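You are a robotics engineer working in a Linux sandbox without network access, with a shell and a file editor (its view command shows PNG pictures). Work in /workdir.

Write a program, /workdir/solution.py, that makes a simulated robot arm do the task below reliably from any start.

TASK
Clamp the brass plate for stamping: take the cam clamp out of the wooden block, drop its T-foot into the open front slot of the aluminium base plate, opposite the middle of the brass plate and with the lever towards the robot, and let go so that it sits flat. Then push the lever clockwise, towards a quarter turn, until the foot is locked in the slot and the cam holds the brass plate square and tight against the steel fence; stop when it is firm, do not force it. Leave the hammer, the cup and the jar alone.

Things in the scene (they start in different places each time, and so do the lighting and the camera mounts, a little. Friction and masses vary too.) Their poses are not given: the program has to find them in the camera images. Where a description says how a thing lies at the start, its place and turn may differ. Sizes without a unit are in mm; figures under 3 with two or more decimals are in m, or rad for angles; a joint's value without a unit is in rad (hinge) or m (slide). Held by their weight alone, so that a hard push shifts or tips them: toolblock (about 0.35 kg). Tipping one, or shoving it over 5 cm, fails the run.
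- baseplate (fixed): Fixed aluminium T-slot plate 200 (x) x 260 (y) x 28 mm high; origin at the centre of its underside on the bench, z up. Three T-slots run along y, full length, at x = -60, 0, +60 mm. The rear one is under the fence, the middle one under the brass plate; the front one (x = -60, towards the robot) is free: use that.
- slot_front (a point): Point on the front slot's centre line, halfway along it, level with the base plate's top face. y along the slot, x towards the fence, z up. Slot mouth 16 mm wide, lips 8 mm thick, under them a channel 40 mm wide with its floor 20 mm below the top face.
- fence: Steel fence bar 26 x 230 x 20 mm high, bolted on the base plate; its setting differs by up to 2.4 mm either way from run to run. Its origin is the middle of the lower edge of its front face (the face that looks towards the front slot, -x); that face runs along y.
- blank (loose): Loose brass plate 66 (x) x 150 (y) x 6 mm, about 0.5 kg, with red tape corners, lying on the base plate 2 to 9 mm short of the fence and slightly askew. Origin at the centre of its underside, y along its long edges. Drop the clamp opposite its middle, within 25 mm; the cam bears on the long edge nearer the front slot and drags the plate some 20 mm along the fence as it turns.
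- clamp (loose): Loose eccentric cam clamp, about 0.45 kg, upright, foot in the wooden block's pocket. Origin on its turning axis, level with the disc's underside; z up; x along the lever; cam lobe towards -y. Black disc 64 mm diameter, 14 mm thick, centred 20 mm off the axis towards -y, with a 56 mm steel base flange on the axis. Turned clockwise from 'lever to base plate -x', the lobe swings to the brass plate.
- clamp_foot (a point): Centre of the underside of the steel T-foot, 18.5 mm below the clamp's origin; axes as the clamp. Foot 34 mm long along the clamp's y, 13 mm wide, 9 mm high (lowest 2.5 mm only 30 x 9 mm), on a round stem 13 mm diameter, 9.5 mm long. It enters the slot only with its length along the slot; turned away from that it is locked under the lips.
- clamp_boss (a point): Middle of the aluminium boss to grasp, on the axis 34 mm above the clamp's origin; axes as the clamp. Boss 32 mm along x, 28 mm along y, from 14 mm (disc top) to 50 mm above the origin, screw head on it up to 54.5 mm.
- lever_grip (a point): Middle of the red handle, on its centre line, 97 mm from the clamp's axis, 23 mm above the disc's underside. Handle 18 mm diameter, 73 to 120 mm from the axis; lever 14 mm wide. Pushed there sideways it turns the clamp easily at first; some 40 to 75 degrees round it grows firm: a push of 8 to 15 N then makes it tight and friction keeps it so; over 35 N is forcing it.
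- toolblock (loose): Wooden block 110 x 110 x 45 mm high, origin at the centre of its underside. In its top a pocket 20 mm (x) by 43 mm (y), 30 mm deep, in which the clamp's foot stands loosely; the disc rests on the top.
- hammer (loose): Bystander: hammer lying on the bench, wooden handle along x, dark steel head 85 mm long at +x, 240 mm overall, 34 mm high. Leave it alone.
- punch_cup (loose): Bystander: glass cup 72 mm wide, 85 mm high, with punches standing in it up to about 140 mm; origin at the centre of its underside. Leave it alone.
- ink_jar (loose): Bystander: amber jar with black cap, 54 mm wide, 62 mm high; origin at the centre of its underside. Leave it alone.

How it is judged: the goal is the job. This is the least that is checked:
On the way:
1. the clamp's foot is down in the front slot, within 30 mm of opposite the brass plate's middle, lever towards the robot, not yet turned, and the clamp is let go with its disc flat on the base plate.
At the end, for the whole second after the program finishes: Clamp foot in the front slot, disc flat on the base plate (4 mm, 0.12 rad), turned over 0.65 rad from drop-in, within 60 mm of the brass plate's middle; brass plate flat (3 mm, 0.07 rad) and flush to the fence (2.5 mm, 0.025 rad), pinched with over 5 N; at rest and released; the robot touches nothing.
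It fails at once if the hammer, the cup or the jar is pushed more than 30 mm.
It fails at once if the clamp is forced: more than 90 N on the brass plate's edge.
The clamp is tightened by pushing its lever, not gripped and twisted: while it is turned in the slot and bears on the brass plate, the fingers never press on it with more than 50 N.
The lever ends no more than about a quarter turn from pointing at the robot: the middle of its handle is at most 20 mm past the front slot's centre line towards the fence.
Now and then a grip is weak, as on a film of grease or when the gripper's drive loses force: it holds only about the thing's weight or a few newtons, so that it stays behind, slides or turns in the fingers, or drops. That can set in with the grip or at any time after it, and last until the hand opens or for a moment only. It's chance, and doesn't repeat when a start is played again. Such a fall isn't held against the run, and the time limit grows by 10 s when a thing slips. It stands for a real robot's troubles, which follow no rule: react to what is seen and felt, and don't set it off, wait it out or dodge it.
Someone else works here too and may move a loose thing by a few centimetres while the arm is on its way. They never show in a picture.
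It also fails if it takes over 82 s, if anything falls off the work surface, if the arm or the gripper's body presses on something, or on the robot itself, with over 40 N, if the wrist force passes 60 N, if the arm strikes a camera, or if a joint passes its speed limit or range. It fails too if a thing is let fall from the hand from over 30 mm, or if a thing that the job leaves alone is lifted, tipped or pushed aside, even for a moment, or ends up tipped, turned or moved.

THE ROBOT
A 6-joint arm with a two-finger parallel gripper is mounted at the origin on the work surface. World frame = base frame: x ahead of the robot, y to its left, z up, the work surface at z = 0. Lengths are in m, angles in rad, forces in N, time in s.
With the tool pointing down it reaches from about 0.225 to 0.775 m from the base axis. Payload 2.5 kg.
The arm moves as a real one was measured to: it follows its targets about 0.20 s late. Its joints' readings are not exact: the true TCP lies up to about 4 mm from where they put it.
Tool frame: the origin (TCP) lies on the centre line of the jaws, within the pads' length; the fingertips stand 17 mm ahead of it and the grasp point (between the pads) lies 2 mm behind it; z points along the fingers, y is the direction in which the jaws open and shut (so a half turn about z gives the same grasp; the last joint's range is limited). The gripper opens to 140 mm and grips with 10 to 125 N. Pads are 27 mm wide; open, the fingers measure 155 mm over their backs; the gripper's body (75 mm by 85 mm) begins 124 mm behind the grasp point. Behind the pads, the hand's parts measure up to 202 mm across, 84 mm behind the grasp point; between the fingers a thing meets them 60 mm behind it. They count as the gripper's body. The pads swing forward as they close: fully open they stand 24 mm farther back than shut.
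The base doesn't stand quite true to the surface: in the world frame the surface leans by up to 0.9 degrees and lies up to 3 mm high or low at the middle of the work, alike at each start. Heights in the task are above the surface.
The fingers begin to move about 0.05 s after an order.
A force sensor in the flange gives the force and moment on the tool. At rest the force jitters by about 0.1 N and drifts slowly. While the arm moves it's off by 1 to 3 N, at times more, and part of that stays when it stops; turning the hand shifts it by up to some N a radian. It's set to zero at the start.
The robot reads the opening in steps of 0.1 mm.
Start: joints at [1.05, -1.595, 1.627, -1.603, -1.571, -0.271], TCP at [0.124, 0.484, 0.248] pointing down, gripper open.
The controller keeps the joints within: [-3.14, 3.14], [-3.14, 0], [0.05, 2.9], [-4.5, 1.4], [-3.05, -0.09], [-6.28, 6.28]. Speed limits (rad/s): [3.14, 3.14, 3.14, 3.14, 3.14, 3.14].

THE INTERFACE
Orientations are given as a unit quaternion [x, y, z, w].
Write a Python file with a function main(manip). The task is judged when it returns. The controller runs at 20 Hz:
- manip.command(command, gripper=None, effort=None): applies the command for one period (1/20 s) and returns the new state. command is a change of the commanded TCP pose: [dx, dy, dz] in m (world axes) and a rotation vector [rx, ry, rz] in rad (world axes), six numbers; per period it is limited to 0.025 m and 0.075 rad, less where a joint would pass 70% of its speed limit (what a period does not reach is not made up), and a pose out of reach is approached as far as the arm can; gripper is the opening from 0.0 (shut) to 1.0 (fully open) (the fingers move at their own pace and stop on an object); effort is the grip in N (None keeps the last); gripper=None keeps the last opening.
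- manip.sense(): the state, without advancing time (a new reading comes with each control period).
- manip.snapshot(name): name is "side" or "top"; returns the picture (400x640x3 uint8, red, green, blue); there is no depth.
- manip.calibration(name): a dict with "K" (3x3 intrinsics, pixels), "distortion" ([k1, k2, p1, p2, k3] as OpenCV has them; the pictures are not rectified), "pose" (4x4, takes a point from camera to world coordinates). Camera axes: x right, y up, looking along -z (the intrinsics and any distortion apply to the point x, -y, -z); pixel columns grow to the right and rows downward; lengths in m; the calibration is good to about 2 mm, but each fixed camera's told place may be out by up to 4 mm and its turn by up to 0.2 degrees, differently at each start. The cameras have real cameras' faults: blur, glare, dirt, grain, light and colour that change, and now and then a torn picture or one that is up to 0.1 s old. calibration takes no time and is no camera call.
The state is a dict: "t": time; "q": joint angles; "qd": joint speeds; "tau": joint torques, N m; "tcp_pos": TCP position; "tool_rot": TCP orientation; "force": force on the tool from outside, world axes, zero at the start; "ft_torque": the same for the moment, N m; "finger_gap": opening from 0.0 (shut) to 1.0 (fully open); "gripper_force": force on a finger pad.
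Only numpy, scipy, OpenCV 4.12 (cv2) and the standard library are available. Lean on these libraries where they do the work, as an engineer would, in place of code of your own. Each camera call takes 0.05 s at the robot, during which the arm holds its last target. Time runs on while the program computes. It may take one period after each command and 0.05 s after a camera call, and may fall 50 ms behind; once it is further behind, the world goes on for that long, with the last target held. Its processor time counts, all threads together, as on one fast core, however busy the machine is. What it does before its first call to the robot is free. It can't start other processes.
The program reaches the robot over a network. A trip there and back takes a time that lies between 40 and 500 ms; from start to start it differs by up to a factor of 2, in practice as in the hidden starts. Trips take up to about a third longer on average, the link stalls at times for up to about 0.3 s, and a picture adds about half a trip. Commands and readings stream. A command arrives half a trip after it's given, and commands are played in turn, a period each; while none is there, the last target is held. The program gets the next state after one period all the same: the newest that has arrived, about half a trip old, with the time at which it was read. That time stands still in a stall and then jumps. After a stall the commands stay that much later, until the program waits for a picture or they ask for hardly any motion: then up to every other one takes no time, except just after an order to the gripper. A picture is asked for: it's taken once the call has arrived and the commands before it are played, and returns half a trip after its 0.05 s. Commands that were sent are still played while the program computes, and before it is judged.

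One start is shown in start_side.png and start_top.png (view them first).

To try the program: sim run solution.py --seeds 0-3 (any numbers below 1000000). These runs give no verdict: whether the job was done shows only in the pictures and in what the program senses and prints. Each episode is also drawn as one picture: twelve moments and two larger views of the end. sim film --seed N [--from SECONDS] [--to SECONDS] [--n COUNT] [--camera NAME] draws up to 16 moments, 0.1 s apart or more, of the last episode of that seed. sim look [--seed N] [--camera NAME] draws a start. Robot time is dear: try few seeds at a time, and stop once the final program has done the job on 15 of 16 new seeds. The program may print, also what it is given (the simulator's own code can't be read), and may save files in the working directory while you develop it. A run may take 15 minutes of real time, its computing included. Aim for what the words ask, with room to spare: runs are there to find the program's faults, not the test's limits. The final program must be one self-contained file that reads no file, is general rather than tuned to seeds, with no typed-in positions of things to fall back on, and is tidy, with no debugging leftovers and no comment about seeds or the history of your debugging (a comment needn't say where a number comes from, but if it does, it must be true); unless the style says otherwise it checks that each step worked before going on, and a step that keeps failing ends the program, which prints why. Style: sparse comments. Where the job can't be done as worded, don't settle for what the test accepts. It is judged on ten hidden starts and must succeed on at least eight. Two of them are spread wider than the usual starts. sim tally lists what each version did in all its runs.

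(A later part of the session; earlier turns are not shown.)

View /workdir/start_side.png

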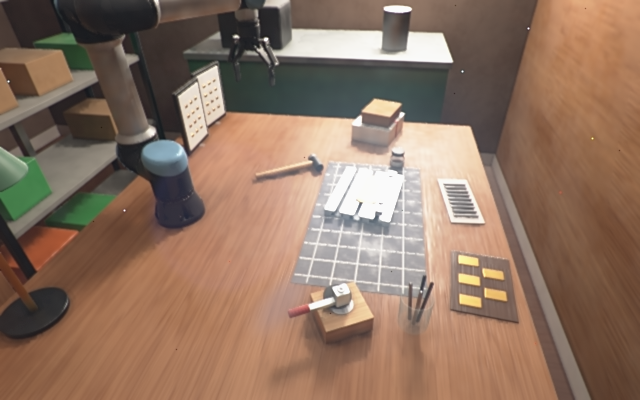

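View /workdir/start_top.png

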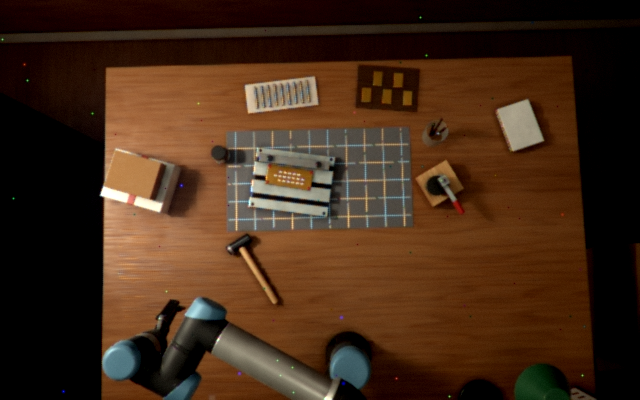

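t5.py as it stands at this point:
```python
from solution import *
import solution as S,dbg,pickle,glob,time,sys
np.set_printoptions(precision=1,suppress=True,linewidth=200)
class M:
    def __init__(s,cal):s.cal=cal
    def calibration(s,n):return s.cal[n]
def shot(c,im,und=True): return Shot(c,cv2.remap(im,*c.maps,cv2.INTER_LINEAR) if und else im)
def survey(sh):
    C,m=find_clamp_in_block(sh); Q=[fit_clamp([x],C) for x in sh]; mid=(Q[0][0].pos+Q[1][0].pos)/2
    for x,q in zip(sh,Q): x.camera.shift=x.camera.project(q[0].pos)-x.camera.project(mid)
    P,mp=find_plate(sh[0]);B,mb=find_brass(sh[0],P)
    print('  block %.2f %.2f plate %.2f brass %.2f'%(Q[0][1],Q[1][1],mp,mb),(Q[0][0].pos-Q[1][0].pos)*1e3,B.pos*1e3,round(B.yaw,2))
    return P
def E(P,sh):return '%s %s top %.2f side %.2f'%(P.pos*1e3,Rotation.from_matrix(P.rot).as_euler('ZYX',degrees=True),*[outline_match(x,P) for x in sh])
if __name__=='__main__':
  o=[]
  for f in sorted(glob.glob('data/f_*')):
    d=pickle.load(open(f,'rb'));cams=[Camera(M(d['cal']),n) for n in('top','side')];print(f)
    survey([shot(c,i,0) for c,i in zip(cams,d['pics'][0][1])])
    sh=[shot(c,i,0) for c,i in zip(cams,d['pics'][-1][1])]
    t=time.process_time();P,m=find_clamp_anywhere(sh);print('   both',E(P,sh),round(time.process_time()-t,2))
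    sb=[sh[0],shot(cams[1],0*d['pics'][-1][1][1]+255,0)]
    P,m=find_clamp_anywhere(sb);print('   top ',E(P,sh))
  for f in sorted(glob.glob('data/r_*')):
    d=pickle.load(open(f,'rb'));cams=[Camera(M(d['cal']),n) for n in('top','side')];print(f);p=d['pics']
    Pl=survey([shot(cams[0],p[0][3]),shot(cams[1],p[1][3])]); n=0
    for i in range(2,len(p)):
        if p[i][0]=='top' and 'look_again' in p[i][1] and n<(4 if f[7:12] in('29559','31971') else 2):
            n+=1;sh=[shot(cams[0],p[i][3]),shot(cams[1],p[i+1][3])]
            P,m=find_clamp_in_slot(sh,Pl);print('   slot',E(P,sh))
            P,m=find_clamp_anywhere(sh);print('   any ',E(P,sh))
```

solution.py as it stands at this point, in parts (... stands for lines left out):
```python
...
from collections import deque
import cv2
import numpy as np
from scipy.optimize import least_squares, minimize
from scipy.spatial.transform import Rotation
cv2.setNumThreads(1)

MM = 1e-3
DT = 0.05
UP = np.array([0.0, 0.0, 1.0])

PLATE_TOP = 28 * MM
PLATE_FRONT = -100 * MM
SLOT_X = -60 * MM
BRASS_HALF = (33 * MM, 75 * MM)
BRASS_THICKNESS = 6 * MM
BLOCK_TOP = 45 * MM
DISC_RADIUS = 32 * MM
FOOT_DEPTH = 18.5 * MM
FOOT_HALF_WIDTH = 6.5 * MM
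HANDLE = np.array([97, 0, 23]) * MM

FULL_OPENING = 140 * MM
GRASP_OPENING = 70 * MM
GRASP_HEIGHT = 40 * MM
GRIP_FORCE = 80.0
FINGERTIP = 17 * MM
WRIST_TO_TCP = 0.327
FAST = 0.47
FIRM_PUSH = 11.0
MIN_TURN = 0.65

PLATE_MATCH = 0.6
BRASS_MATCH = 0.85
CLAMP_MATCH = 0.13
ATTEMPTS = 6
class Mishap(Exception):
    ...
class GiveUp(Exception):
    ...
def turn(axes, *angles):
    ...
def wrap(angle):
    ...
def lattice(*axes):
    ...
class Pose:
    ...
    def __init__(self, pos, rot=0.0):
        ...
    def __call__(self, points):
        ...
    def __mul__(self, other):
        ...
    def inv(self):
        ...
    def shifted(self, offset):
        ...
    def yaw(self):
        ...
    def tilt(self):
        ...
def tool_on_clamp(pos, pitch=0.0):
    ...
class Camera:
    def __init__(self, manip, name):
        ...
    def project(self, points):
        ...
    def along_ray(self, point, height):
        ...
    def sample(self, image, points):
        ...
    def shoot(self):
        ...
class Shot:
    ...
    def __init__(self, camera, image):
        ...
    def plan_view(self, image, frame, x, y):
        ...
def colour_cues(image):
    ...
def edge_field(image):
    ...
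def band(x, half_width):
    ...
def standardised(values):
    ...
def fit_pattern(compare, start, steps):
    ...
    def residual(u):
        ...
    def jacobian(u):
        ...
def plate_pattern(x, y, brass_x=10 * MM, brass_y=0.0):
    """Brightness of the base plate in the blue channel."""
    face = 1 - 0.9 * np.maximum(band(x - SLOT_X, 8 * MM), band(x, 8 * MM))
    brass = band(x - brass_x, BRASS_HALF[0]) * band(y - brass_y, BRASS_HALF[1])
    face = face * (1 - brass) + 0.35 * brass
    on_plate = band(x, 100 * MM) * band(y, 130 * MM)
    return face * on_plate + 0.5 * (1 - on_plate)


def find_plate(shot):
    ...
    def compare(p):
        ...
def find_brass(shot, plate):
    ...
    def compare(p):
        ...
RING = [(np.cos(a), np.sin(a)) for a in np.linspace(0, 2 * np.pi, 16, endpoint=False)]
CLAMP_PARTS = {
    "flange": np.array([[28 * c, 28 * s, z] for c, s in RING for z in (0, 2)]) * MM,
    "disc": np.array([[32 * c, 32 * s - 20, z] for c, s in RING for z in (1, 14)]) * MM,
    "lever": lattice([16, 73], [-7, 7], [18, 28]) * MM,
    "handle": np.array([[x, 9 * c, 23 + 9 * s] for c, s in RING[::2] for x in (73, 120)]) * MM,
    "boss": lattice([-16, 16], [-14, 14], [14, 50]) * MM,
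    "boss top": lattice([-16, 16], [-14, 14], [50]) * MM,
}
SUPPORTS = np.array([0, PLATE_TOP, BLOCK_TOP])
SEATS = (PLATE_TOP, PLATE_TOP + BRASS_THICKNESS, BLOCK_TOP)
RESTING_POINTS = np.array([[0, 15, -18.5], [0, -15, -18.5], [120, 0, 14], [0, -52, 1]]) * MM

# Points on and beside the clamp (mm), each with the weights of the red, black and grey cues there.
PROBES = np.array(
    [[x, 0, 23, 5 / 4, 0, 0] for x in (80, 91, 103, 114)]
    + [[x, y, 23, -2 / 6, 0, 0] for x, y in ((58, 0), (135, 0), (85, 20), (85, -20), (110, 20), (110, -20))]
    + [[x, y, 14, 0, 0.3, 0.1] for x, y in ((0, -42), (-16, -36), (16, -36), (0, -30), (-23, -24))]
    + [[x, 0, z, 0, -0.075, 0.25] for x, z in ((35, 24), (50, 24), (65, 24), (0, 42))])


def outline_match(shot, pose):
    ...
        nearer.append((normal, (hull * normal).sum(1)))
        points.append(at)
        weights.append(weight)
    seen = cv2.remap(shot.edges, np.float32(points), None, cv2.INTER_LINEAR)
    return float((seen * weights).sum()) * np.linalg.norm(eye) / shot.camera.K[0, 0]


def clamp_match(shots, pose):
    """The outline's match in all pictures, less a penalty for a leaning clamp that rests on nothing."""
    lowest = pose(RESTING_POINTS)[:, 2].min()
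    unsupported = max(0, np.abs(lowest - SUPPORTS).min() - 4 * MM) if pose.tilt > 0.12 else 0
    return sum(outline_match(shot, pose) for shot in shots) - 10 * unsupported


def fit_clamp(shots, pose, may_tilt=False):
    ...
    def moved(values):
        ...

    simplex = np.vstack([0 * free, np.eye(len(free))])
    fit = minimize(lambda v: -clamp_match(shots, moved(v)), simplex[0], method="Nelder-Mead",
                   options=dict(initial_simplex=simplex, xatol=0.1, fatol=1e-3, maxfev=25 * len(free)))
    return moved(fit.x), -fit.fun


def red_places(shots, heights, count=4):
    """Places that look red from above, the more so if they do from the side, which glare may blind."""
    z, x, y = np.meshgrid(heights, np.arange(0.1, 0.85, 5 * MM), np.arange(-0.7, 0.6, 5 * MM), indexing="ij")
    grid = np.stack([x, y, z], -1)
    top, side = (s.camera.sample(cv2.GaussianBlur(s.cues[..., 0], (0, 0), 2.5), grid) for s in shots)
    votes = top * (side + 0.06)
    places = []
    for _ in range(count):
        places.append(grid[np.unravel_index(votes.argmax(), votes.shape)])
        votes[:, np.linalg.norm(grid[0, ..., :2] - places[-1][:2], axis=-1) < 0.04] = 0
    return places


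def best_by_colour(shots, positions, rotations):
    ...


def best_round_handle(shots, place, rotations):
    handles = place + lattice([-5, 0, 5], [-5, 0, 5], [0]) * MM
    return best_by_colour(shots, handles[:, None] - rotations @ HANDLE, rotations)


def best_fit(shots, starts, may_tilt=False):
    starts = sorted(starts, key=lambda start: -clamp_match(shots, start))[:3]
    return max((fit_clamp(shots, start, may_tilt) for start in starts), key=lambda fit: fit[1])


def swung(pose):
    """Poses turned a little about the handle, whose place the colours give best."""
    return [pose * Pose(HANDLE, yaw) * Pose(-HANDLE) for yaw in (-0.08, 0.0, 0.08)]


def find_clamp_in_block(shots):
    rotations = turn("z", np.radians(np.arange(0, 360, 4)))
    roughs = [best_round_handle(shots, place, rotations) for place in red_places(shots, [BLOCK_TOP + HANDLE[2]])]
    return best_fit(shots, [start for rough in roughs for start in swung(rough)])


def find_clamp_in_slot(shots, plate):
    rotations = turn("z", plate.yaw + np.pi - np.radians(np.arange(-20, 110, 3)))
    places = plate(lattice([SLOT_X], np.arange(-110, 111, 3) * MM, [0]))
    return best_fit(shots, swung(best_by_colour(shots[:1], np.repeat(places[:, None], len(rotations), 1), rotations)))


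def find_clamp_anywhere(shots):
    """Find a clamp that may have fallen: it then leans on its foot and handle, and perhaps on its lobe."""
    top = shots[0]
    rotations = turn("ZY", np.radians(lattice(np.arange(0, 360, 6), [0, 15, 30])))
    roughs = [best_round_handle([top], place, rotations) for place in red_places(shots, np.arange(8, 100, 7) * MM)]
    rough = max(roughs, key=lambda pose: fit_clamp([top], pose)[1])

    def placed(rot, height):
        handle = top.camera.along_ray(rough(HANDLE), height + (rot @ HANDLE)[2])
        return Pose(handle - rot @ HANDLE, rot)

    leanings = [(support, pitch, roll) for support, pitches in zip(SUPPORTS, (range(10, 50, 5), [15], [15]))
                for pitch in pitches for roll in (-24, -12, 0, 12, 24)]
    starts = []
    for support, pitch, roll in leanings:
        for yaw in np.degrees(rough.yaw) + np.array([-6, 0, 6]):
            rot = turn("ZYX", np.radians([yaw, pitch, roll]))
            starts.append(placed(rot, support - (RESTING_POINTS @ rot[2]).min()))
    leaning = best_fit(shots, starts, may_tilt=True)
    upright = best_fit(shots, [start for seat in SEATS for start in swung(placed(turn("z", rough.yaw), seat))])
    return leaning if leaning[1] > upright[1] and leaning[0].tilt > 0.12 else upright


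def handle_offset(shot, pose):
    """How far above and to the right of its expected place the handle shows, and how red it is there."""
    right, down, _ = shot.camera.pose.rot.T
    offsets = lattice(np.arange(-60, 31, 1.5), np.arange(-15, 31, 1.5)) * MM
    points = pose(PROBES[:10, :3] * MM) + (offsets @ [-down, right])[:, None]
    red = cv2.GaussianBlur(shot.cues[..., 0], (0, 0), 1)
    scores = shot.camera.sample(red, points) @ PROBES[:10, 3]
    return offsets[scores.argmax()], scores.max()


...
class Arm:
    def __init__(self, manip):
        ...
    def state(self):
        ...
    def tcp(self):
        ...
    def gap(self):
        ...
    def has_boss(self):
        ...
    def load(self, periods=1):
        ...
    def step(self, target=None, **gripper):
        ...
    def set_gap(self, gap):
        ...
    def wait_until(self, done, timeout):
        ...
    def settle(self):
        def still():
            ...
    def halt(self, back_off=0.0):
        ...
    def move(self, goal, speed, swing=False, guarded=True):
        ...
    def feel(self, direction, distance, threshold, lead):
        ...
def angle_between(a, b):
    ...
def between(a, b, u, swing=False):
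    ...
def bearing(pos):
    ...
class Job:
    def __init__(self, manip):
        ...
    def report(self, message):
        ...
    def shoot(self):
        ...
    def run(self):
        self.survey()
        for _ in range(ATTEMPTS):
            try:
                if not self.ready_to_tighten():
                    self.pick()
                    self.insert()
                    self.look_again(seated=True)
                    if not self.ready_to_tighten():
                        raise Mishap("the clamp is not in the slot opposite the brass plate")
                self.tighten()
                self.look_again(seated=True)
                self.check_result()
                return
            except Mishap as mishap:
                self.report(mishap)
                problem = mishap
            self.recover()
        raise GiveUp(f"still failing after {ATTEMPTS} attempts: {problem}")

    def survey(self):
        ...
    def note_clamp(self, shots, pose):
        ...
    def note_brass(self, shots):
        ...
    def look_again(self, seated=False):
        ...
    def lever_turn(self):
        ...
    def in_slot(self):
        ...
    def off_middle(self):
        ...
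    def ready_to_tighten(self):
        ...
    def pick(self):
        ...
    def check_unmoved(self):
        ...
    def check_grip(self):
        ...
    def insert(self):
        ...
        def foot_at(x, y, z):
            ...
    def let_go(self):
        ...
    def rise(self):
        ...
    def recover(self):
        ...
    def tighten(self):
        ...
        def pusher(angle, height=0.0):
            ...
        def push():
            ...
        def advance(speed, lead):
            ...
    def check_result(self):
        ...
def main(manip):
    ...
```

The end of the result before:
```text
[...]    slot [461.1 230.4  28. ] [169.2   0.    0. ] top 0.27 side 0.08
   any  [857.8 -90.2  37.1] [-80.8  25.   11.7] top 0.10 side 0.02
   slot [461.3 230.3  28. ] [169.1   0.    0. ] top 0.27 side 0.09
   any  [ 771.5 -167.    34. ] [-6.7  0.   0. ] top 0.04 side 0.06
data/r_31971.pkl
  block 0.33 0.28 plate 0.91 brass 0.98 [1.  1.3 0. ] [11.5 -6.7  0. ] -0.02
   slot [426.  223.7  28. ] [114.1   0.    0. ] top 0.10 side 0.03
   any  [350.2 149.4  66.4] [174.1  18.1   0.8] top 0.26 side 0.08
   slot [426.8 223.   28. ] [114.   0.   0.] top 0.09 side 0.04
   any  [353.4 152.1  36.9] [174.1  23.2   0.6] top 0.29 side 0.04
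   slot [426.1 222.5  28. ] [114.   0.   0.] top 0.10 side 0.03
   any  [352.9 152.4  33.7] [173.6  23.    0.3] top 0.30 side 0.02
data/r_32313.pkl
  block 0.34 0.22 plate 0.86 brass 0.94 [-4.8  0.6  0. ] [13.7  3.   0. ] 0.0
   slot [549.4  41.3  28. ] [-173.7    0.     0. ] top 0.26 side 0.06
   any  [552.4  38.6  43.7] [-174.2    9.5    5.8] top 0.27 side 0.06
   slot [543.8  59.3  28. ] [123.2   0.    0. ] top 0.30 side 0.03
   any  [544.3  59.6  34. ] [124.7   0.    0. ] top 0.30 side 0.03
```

```bash
cd /workdir; cat > ed.py <<'E'
class Ed:
    def __init__(s,f='solution.py'): s.f=f; s.s=open(f).read()
    def rep(s,a,b):
        assert a in s.s,a
        s.s=s.s.replace(a,b)
    def span(s,a,b,new):
        i=s.s.index(a);j=s.s.index(b,i);s.s=s.s[:i]+new+s.s[j:]
    def save(s): open(s.f,'w').write(s.s)
E
python3 - <<'E'
from ed import Ed
e=Ed()
e.span("SUPPORTS = ","\n# Points on and","""HANDLE_TIP = np.array([120, 0, 14]) * MM
FOOT = np.array([0, 0, -FOOT_DEPTH])
""")
e.span("def clamp_match","def red_places",'''def handle_redness(shot, pose):
    return shot.camera.sample(shot.cues[..., 0], pose(PROBES[None, :10, :3] * MM))[0] @ PROBES[:10, 3]


def clamp_shows(shot, pose):
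    return outline_match(shot, pose) > 0.16 and handle_redness(shot, pose) > 0.3


class Terrain:
    """What a fallen clamp may rest on."""

    def __init__(self, plate, block):
        self.into_plate, self.block = plate.inv(), block

    def levels(self, point):
        x, y, _ = self.into_plate(point)
        outside = max(abs(x) - PLATE_HALF[0], abs(y) - PLATE_HALF[1])
        levels = [0.0] if outside > -6 * MM else []
        if outside < 10 * MM:
            levels.append(PLATE_TOP)
        if np.linalg.norm(point[:2] - self.block[:2]) < 0.1:
            levels.append(BLOCK_TOP)
        return np.array(levels)

    def misfit(self, pose):
        """How far a leaning clamp is from resting on its handle's tip, and its foot sunk into the ground."""
        tip, foot = pose(HANDLE_TIP), pose(FOOT)
        tip_off = np.abs(tip[2] - self.levels(tip)).min()
        foot_sunk = self.levels(foot).min() - foot[2]
        return max(0, tip_off - 4 * MM) + max(0, foot_sunk - 2 * MM)


def clamp_match(shots, pose, terrain=None):
    return sum(outline_match(shot, pose) for shot in shots) - (8 * terrain.misfit(pose) if terrain else 0)


def fit_clamp(shots, pose, terrain=None):
    """The nearby clamp pose whose outline fits best, and the match. It stays upright unless terrain is given."""
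    free = np.arange(6) if terrain else np.array([0, 1, 5])
    steps = np.array([3 * MM] * 3 + [0.1, 0.05, 0.05])
    pivot = np.array([40, 0, 23]) * MM

    def moved(values):
        change = np.zeros(6)
        change[free] = values * steps[free]
        rot = pose.rot @ Rotation.from_rotvec(change[3:]).as_matrix()
        return Pose(pose(pivot) + change[:3] - rot @ pivot, rot)

    simplex = np.vstack([0 * free, np.eye(len(free))])
    fit = minimize(lambda v: -clamp_match(shots, moved(v), terrain), simplex[0], method="Nelder-Mead",
                   options=dict(initial_simplex=simplex, xatol=0.1, fatol=1e-3, maxfev=25 * len(free)))
    return moved(fit.x), -fit.fun


''')
e.rep('''heights, count=4):
    """Places''','''heights, centre, reach):
    """Places''')
e.rep('''    z, x, y = np.meshgrid(heights, np.arange(0.1, 0.85, 5 * MM), np.arange(-0.7, 0.6, 5 * MM), indexing="ij")
''','''    span = np.arange(-reach, reach, 5 * MM)
    z, x, y = np.meshgrid(heights, centre[0] + span, centre[1] + span, indexing="ij")
''')
e.rep('''    votes = top * (side + 0.06)
    places = []
    for _ in range(count):''','''    votes = top * (side + 0.06) * (np.hypot(x, y) < REACH)
    places = []
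    for _ in range(5):''')
e.span("def best_fit","def swung",'''def best_fit(shots, starts, terrain=None):
    starts = sorted(starts, key=lambda start: -clamp_match(shots, start, terrain))[:3]
    return max((fit_clamp(shots, start, terrain) for start in starts), key=lambda fit: fit[1])


''')
e.span("def find_clamp_in_block","def handle_offset",'''def find_clamp_in_block(shots):
    rotations = turn("z", np.radians(np.arange(0, 360, 4)))
    places = red_places(shots, [BLOCK_TOP + HANDLE[2]], (REACH, 0), REACH)
    return best_fit(shots, [start for place in places for start in swung(best_round_handle(shots, place, rotations))])[0]


def find_clamp_in_slot(shots, plate):
    rotations = turn("z", plate.yaw + np.pi - np.radians(np.arange(-20, 110, 3)))
    places = plate(lattice([SLOT_X], np.arange(-110, 111, 3) * MM, [0]))
    rough = best_by_colour(shots[:1], np.repeat(places[:, None], len(rotations), 1), rotations)
    return best_fit(shots, swung(rough))[0]


def find_clamp_near(shots, centre, terrain):
    """Find a clamp that may have fallen: it then leans on its foot and handle, and perhaps on its lobe."""
    top = shots[0]
    rotations = turn("ZY", np.radians(lattice(np.arange(0, 360, 6), [0, 15, 30])))
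    roughs = [best_round_handle([top], place, rotations)
              for place in red_places(shots, np.arange(8, 100, 7) * MM, centre, 0.25)]
    rough = max(roughs, key=lambda pose: outline_match(top, pose) + 0.2 * handle_redness(top, pose))

    def placed(rot, point, height):
        handle = top.camera.along_ray(rough(HANDLE), height + rot[2] @ (HANDLE - point))
        return Pose(handle - rot @ HANDLE, rot)

    angles = np.radians(lattice([-6, 0, 6], np.arange(10, 50, 5), [-24, -12, 0, 12, 24])) + [rough.yaw, 0, 0]
    starts = [placed(rot, HANDLE_TIP, level) for rot in turn("ZYX", angles) for level in terrain.levels(rough(HANDLE_TIP))]
    fits = [best_fit(shots, starts, terrain)]
    seats = terrain.levels(rough.pos)
    for seat in seats[seats > 0]:
        fits.append(best_fit(shots, swung(placed(turn("z", rough.yaw), np.zeros(3), seat))))
    return max(fits, key=lambda fit: fit[1])[0]


''')
e.rep("PLATE_FRONT = -100 * MM\n","PLATE_HALF = (100 * MM, 130 * MM)\nPLATE_FRONT = -PLATE_HALF[0]\n")
e.rep("band(x, 100 * MM) * band(y, 130 * MM)","band(x, PLATE_HALF[0]) * band(y, PLATE_HALF[1])")
e.rep("FAST = 0.47","REACH = 0.775\nFAST = 0.47")
e.save()
E
cat > t5.py <<'E'
from solution import *
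import solution as S,dbg,pickle,glob,time,sys
np.set_printoptions(precision=1,suppress=True,linewidth=200)
class M:
    def __init__(s,cal):s.cal=cal
    def calibration(s,n):return s.cal[n]
def shot(c,im,und=True): return Shot(c,cv2.remap(im,*c.maps,cv2.INTER_LINEAR) if und else im)
def survey(sh):
    C=find_clamp_in_block(sh); Q=[fit_clamp([x],C) for x in sh]; mid=(Q[0][0].pos+Q[1][0].pos)/2
    for x,q in zip(sh,Q): x.camera.shift=x.camera.project(q[0].pos)-x.camera.project(mid)
    P,mp=find_plate(sh[0]);B,mb=find_brass(sh[0],P)
    print('  block %.2f %.2f plate %.2f brass %.2f'%(Q[0][1],Q[1][1],mp,mb),(Q[0][0].pos-Q[1][0].pos)*1e3,B.pos*1e3,round(B.yaw,2))
    return P,Terrain(P,mid),fit_clamp(sh,Pose(mid,C.rot))[0]
def E(P,sh):return '%s %s top %.2f side %.2f red %.2f %.2f'%(P.pos*1e3,Rotation.from_matrix(P.rot).as_euler('ZYX',degrees=True),*[outline_match(x,P) for x in sh],*[handle_redness(x,P) for x in sh])
if __name__=='__main__':
  o=[]
  for f in sorted(glob.glob('data/f_*')):
    d=pickle.load(open(f,'rb'));cams=[Camera(M(d['cal']),n) for n in('top','side')];print(f)
    Pl,T,C=survey([shot(c,i,0) for c,i in zip(cams,d['pics'][0][1])])
    sh=[shot(c,i,0) for c,i in zip(cams,d['pics'][-1][1])]
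    near=[l for l in d['log'] if .17<l['finger_gap']<.19][-1]['tcp_pos']
    t=time.process_time();P=find_clamp_near(sh,near,T);print('   both',E(P,sh),round(time.process_time()-t,2),Pl.inv()(P(FOOT))*1e3)
    sb=[sh[0],shot(cams[1],0*d['pics'][-1][1][1]+255,0)]
    P=find_clamp_near(sb,near,T);print('   top ',E(P,sh))
  for f in sorted(glob.glob('data/r_*')):
    d=pickle.load(open(f,'rb'));cams=[Camera(M(d['cal']),n) for n in('top','side')];print(f);p=d['pics']
    sh=[shot(cams[0],p[0][3]),shot(cams[1],p[1][3])];Pl,T,C=survey(sh); n=0
    if f[7:12] in('29559','30766'): o+=[dbg.overlay(S,x.camera,x.image,C,80,6) for x in sh]
    for i in range(2,len(p)):
        if p[i][0]=='top' and 'look_again' in p[i][1] and n<(3 if f[7:12] in('29559','31971') else 2):
            n+=1;sh=[shot(cams[0],p[i][3]),shot(cams[1],p[i+1][3])]
            P=find_clamp_in_slot(sh,Pl);print('   slot',E(P,sh))
            P=find_clamp_near(sh,Pl([-.08,0,0]),T);print('   any ',E(P,sh),Pl.inv()(P(FOOT))*1e3)
            if f[7:12]=='31971':o+=[dbg.overlay(S,x.camera,x.image,P,80,6) for x in sh]
  cv2.imwrite('z.png',dbg.grid(o,4))
E
export OPENBLAS_NUM_THREADS=1; python3 t5.py
```

View /workdir/z.png

```text
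data/f_29107.pkl
  block 0.35 0.30 plate 0.87 brass 0.99 [-0.1  2.8  0. ] [12.4  7.6  0. ] -0.0
   both [369.4 -28.3  22. ] [170.9  14.8  21.9] top 0.31 side 0.19 red 1.89 1.28 0.84 [-143.5 -172.6  -22.6]
   top  [367.9 -28.6  15. ] [170.8  11.5  21.1] top 0.32 side 0.11 red 1.90 1.14
data/f_29711.pkl
  block 0.32 0.28 plate 0.84 brass 0.99 [-1.2 -1.8  0. ] [11.5 16.1  0. ] -0.02
   both [381.6 134.   48.3] [176.4  30.2   4.2] top 0.25 side 0.22 red 1.87 1.11 0.98 [-89.6  14.7   4.3]
   top  [383.4 134.1  43.5] [176.9  27.4   5.9] top 0.27 side 0.12 red 1.87 1.07
data/f_30485.pkl
  block 0.34 0.26 plate 0.85 brass 0.97 [ 1.9 -3.9  0. ] [13.3  4.   0. ] -0.01
   both [214.9 396.5  21.2] [-15.7  16.3 -38. ] top 0.07 side 0.14 red 0.24 0.43 0.65 [-335.2  166.6  -20.8]
   top  [216.4 415.9  19.3] [ 2.2 16.1 22.5] top 0.09 side 0.03 red 0.58 0.13
data/f_30535.pkl
  block 0.32 0.37 plate 0.86 brass 0.98 [4.4 2.4 0. ] [11.3  7.7  0. ] 0.01
   both [317.9  -1.7  26.8] [174.7  17.1  21.3] top 0.33 side 0.18 red 1.89 1.29 0.85 [-137.3 -175.2  -17.7]
   top  [317.3  -2.3  20.8] [174.2  14.6  22.2] top 0.33 side 0.12 red 1.89 1.18
data/f_31617.pkl
  block 0.33 0.26 plate 0.84 brass 0.99 [-0.8  4.9  0. ] [13.4 11.   0. ] 0.0
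   both [ 502.4 -244.2   60.8] [160.6  36.4  -4.8] top 0.27 side 0.13 red 1.83 1.76 1.02 [ -43.3 -222.    18. ]
   top  [ 505.5 -205.1   67. ] [-176.    41.1    2.4] top 0.10 side 0.05 red 1.78 1.62
data/f_31730.pkl
  block 0.33 0.29 plate 0.91 brass 0.99 [3.  3.3 0. ] [13.2 11.9  0. ] -0.01
   both [568.5 144.6  50.2] [164.6  30.2   0.4] top 0.26 side 0.14 red 1.86 0.96 0.95 [-94.4  20.2   6.2]
   top  [568.1 144.8  47.7] [164.7  29.4   0.7] top 0.26 side 0.13 red 1.86 0.91
data/f_31907.pkl
  block 0.32 0.26 plate 0.84 brass 0.99 [ 7.1 -2.   0. ] [13.   2.1  0. ] 0.02
   both [413.3 154.1  49.5] [172.8  29.2   2.7] top 0.23 side 0.18 red 1.71 1.22 1.03 [-85.3   5.2   5.3]
   top  [412.4 154.5  45.5] [172.5  27.6   2.3] top 0.23 side 0.15 red 1.71 1.24
data/f_32386.pkl
  block 0.32 0.21 plate 0.90 brass 0.98 [-3.   4.7  0. ] [13.1 -5.7  0. ] 0.01
   both [ 463.1 -138.3   22.7] [176.7  16.   24.6] top 0.32 side 0.11 red 1.91 1.49 0.69 [-142.5 -192.1  -21.4]
   top  [ 463.2 -138.7   17.8] [176.6  16.1  24.8] top 0.32 side 0.09 red 1.91 1.18
data/r_29049.pkl
  block 0.33 0.29 plate 0.86 brass 0.99 [ 1.3 -4.   0. ] [13.8 17.6  0. ] -0.03
   slot [466.7 -58.5  28. ] [95.3  0.   0. ] top 0.15 side 0.09 red -0.06 0.00
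   any  [487.7 -66.   50.8] [-27.8  29.5   1.3] top 0.05 side 0.06 red 0.50 0.01 [ -30.4 -112.9    6.7]
   slot [466.3 -57.3  28. ] [106.2   0.    0. ] top 0.20 side 0.08 red 0.41 0.02
   any  [550.1 137.5  78.5] [130.2  45.9  30.5] top 0.05 side 0.04 red 0.26 0.00 [53.8 65.4 39.4]
data/r_29291.pkl
  block 0.32 0.26 plate 0.84 brass 0.99 [-4.4 -4.9  0. ] [11.8 21.5  0. ] -0.01
   slot [483.7 142.9  28. ] [176.1   0.    0. ] top 0.27 side 0.15 red 1.90 1.68
   any  [483.5 143.1  28. ] [176.3   0.    0. ] top 0.26 side 0.15 red 1.90 1.68 [-59.7  26.6 -18.5]
   slot [481.6 149.2  28. ] [132.4   0.    0. ] top 0.26 side 0.14 red 1.84 1.59
   any  [481.7 149.   28. ] [132.3   0.    0. ] top 0.26 side 0.14 red 1.84 1.59 [-61.9  32.4 -18.5]
data/r_29559.pkl
  block 0.34 0.14 plate 0.85 brass 0.97 [12.8  1.3  0. ] [ 12.3 -25.7   0. ] 0.02
   slot [438.6 122.1  28. ] [178.8   0.    0. ] top 0.29 side 0.01 red 1.69 0.07
   any  [438.7 122.3  28. ] [179.1   0.    0. ] top 0.29 side 0.01 red 1.71 0.07 [-58.8 -22.5 -18.5]
   slot [438.7 122.3  28. ] [179.1   0.    0. ] top 0.28 side 0.02 red 1.77 0.30
   any  [438.7 122.1  28. ] [179.   0.   0.] top 0.28 side 0.02 red 1.76 0.30 [-58.7 -22.7 -18.5]
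   slot [436.7 139.8  28. ] [120.8   0.    0. ] top 0.28 side 0.02 red 1.82 0.08
   any  [436.6 139.4  28. ] [120.6   0.    0. ] top 0.28 side 0.02 red 1.82 0.07 [-61.2  -5.5 -18.5]
data/r_29949.pkl
  block 0.31 0.29 plate 0.89 brass 0.97 [-3.6  1.3  0. ] [13.  -9.8  0. ] -0.01
   slot [464.1 -27.7  28. ] [-176.8    0.     0. ] top 0.25 side 0.19 red 1.94 1.32
   any  [464.2 -27.7  28. ] [-176.7    0.     0. ] top 0.25 side 0.19 red 1.94 1.30 [-59.9  -7.7 -18.5]
   slot [461.2 -11.5  28. ] [122.   0.   0.] top 0.25 side 0.14 red 1.92 1.57
   any  [461.  -11.3  28. ] [122.   0.   0.] top 0.25 side 0.14 red 1.92 1.58 [-62.2   8.9 -18.5]
data/r_30766.pkl
  block 0.20 0.33 plate 0.91 brass 0.97 [-1.8  7.8  0. ] [11.8 15.5  0. ] 0.01
   slot [429.6 165.2  28. ] [-178.1    0.     0. ] top 0.30 side 0.10 red 1.82 0.62
   any  [429.5 165.4  28. ] [-178.1    0.     0. ] top 0.29 side 0.11 red 1.80 0.61 [-58.7  21.5 -18.5]
   slot [425.9 180.7  28. ] [123.6   0.    0. ] top 0.28 side 0.11 red 1.98 0.84
   any  [426.  180.7  28. ] [123.6   0.    0. ] top 0.28 side 0.11 red 1.98 0.84 [-62.2  36.8 -18.5]
data/r_31659.pkl
  block 0.33 0.34 plate 0.89 brass 0.99 [ 5.4  7.9 -0. ] [13.6 -4.6  0. ] 0.02
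   slot [571.1  42.   28. ] [167.6   0.    0. ] top 0.27 side 0.10 red 1.87 0.74
   any  [570.9  42.2  28. ] [167.6   0.    0. ] top 0.27 side 0.10 red 1.88 0.75 [-59.1   0.5 -18.5]
   slot [573.1  62.   28. ] [111.4   0.    0. ] top 0.27 side 0.10 red 1.86 0.85
   any  [573.  62.  28.] [111.2   0.    0. ] top 0.27 side 0.10 red 1.86 0.85 [-61.2  20.4 -18.5]
data/r_31707.pkl
  block 0.33 0.28 plate 0.84 brass 0.96 [-1.9 -1.4  0. ] [ 12.2 -22.3   0. ] 0.03
   slot [574.6 -19.   28. ] [-178.8    0.     0. ] top 0.27 side 0.15 red 1.95 1.06
   any  [574.5 -18.9  28. ] [-179.    0.    0.] top 0.27 side 0.15 red 1.95 1.06 [-60.1 -22.7 -18.5]
   slot [572.1  -5.1  28. ] [128.5   0.    0. ] top 0.27 side 0.12 red 1.98 0.97
   any  [572.8  -5.2  28. ] [128.8   0.    0. ] top 0.28 side 0.11 red 1.98 0.97 [-61.6  -8.9 -18.5]
data/r_31752.pkl
  block 0.34 0.26 plate 0.88 brass 0.99 [-0.8  3.2  0. ] [-8.  10.3  0. ] 0.0
   slot [461.1 230.4  28. ] [169.2   0.    0. ] top 0.27 side 0.08 red 1.92 0.49
   any  [461.3 230.4  28. ] [169.1   0.    0. ] top 0.27 side 0.08 red 1.92 0.48 [-63.3  15.5 -18.5]
   slot [461.3 230.3  28. ] [169.1   0.    0. ] top 0.27 side 0.09 red 1.93 0.62
   any  [461.3 229.5  28. ] [168.6   0.    0. ] top 0.28 side 0.09 red 1.93 0.61 [-63.1  14.6 -18.5]
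data/r_31971.pkl
  block 0.33 0.28 plate 0.91 brass 0.98 [1.  1.3 0. ] [11.5 -6.7  0. ] -0.02
   slot [426.  223.7  28. ] [114.1   0.    0. ] top 0.10 side 0.03 red 0.87 -0.04
   any  [355.3 150.   51.1] [173.5  30.5   3. ] top 0.29 side 0.06 red 1.76 0.23 [-91.6  -5.9   7.2]
   slot [426.8 223.   28. ] [114.   0.   0.] top 0.09 side 0.04 red 0.90 -0.00
   any  [355.3 150.1  52.3] [173.8  30.5   2.9] top 0.28 side 0.07 red 1.78 0.33 [-91.6  -5.7   8.4]
   slot [426.1 222.5  28. ] [114.   0.   0.] top 0.10 side 0.03 red 0.93 -0.02
   any  [354.5 151.6  49.7] [173.9  29.9   0.2] top 0.29 side 0.04 red 1.75 0.25 [-92.8  -3.5   5.7]
data/r_32313.pkl
  block 0.34 0.22 plate 0.86 brass 0.94 [-4.8  0.6  0. ] [13.7  3.   0. ] 0.0
   slot [549.4  41.3  28. ] [-173.7    0.     0. ] top 0.26 side 0.06 red 1.98 1.26
   any  [549.3  41.3  28. ] [-173.7    0.     0. ] top 0.26 side 0.06 red 1.98 1.26 [-58.3   6.8 -18.5]
   slot [543.8  59.3  28. ] [123.2   0.    0. ] top 0.30 side 0.03 red 1.95 0.72
   any  [543.8  59.5  28. ] [123.5   0.    0. ] top 0.30 side 0.03 red 1.94 0.76 [-61.8  25.4 -18.5]
```

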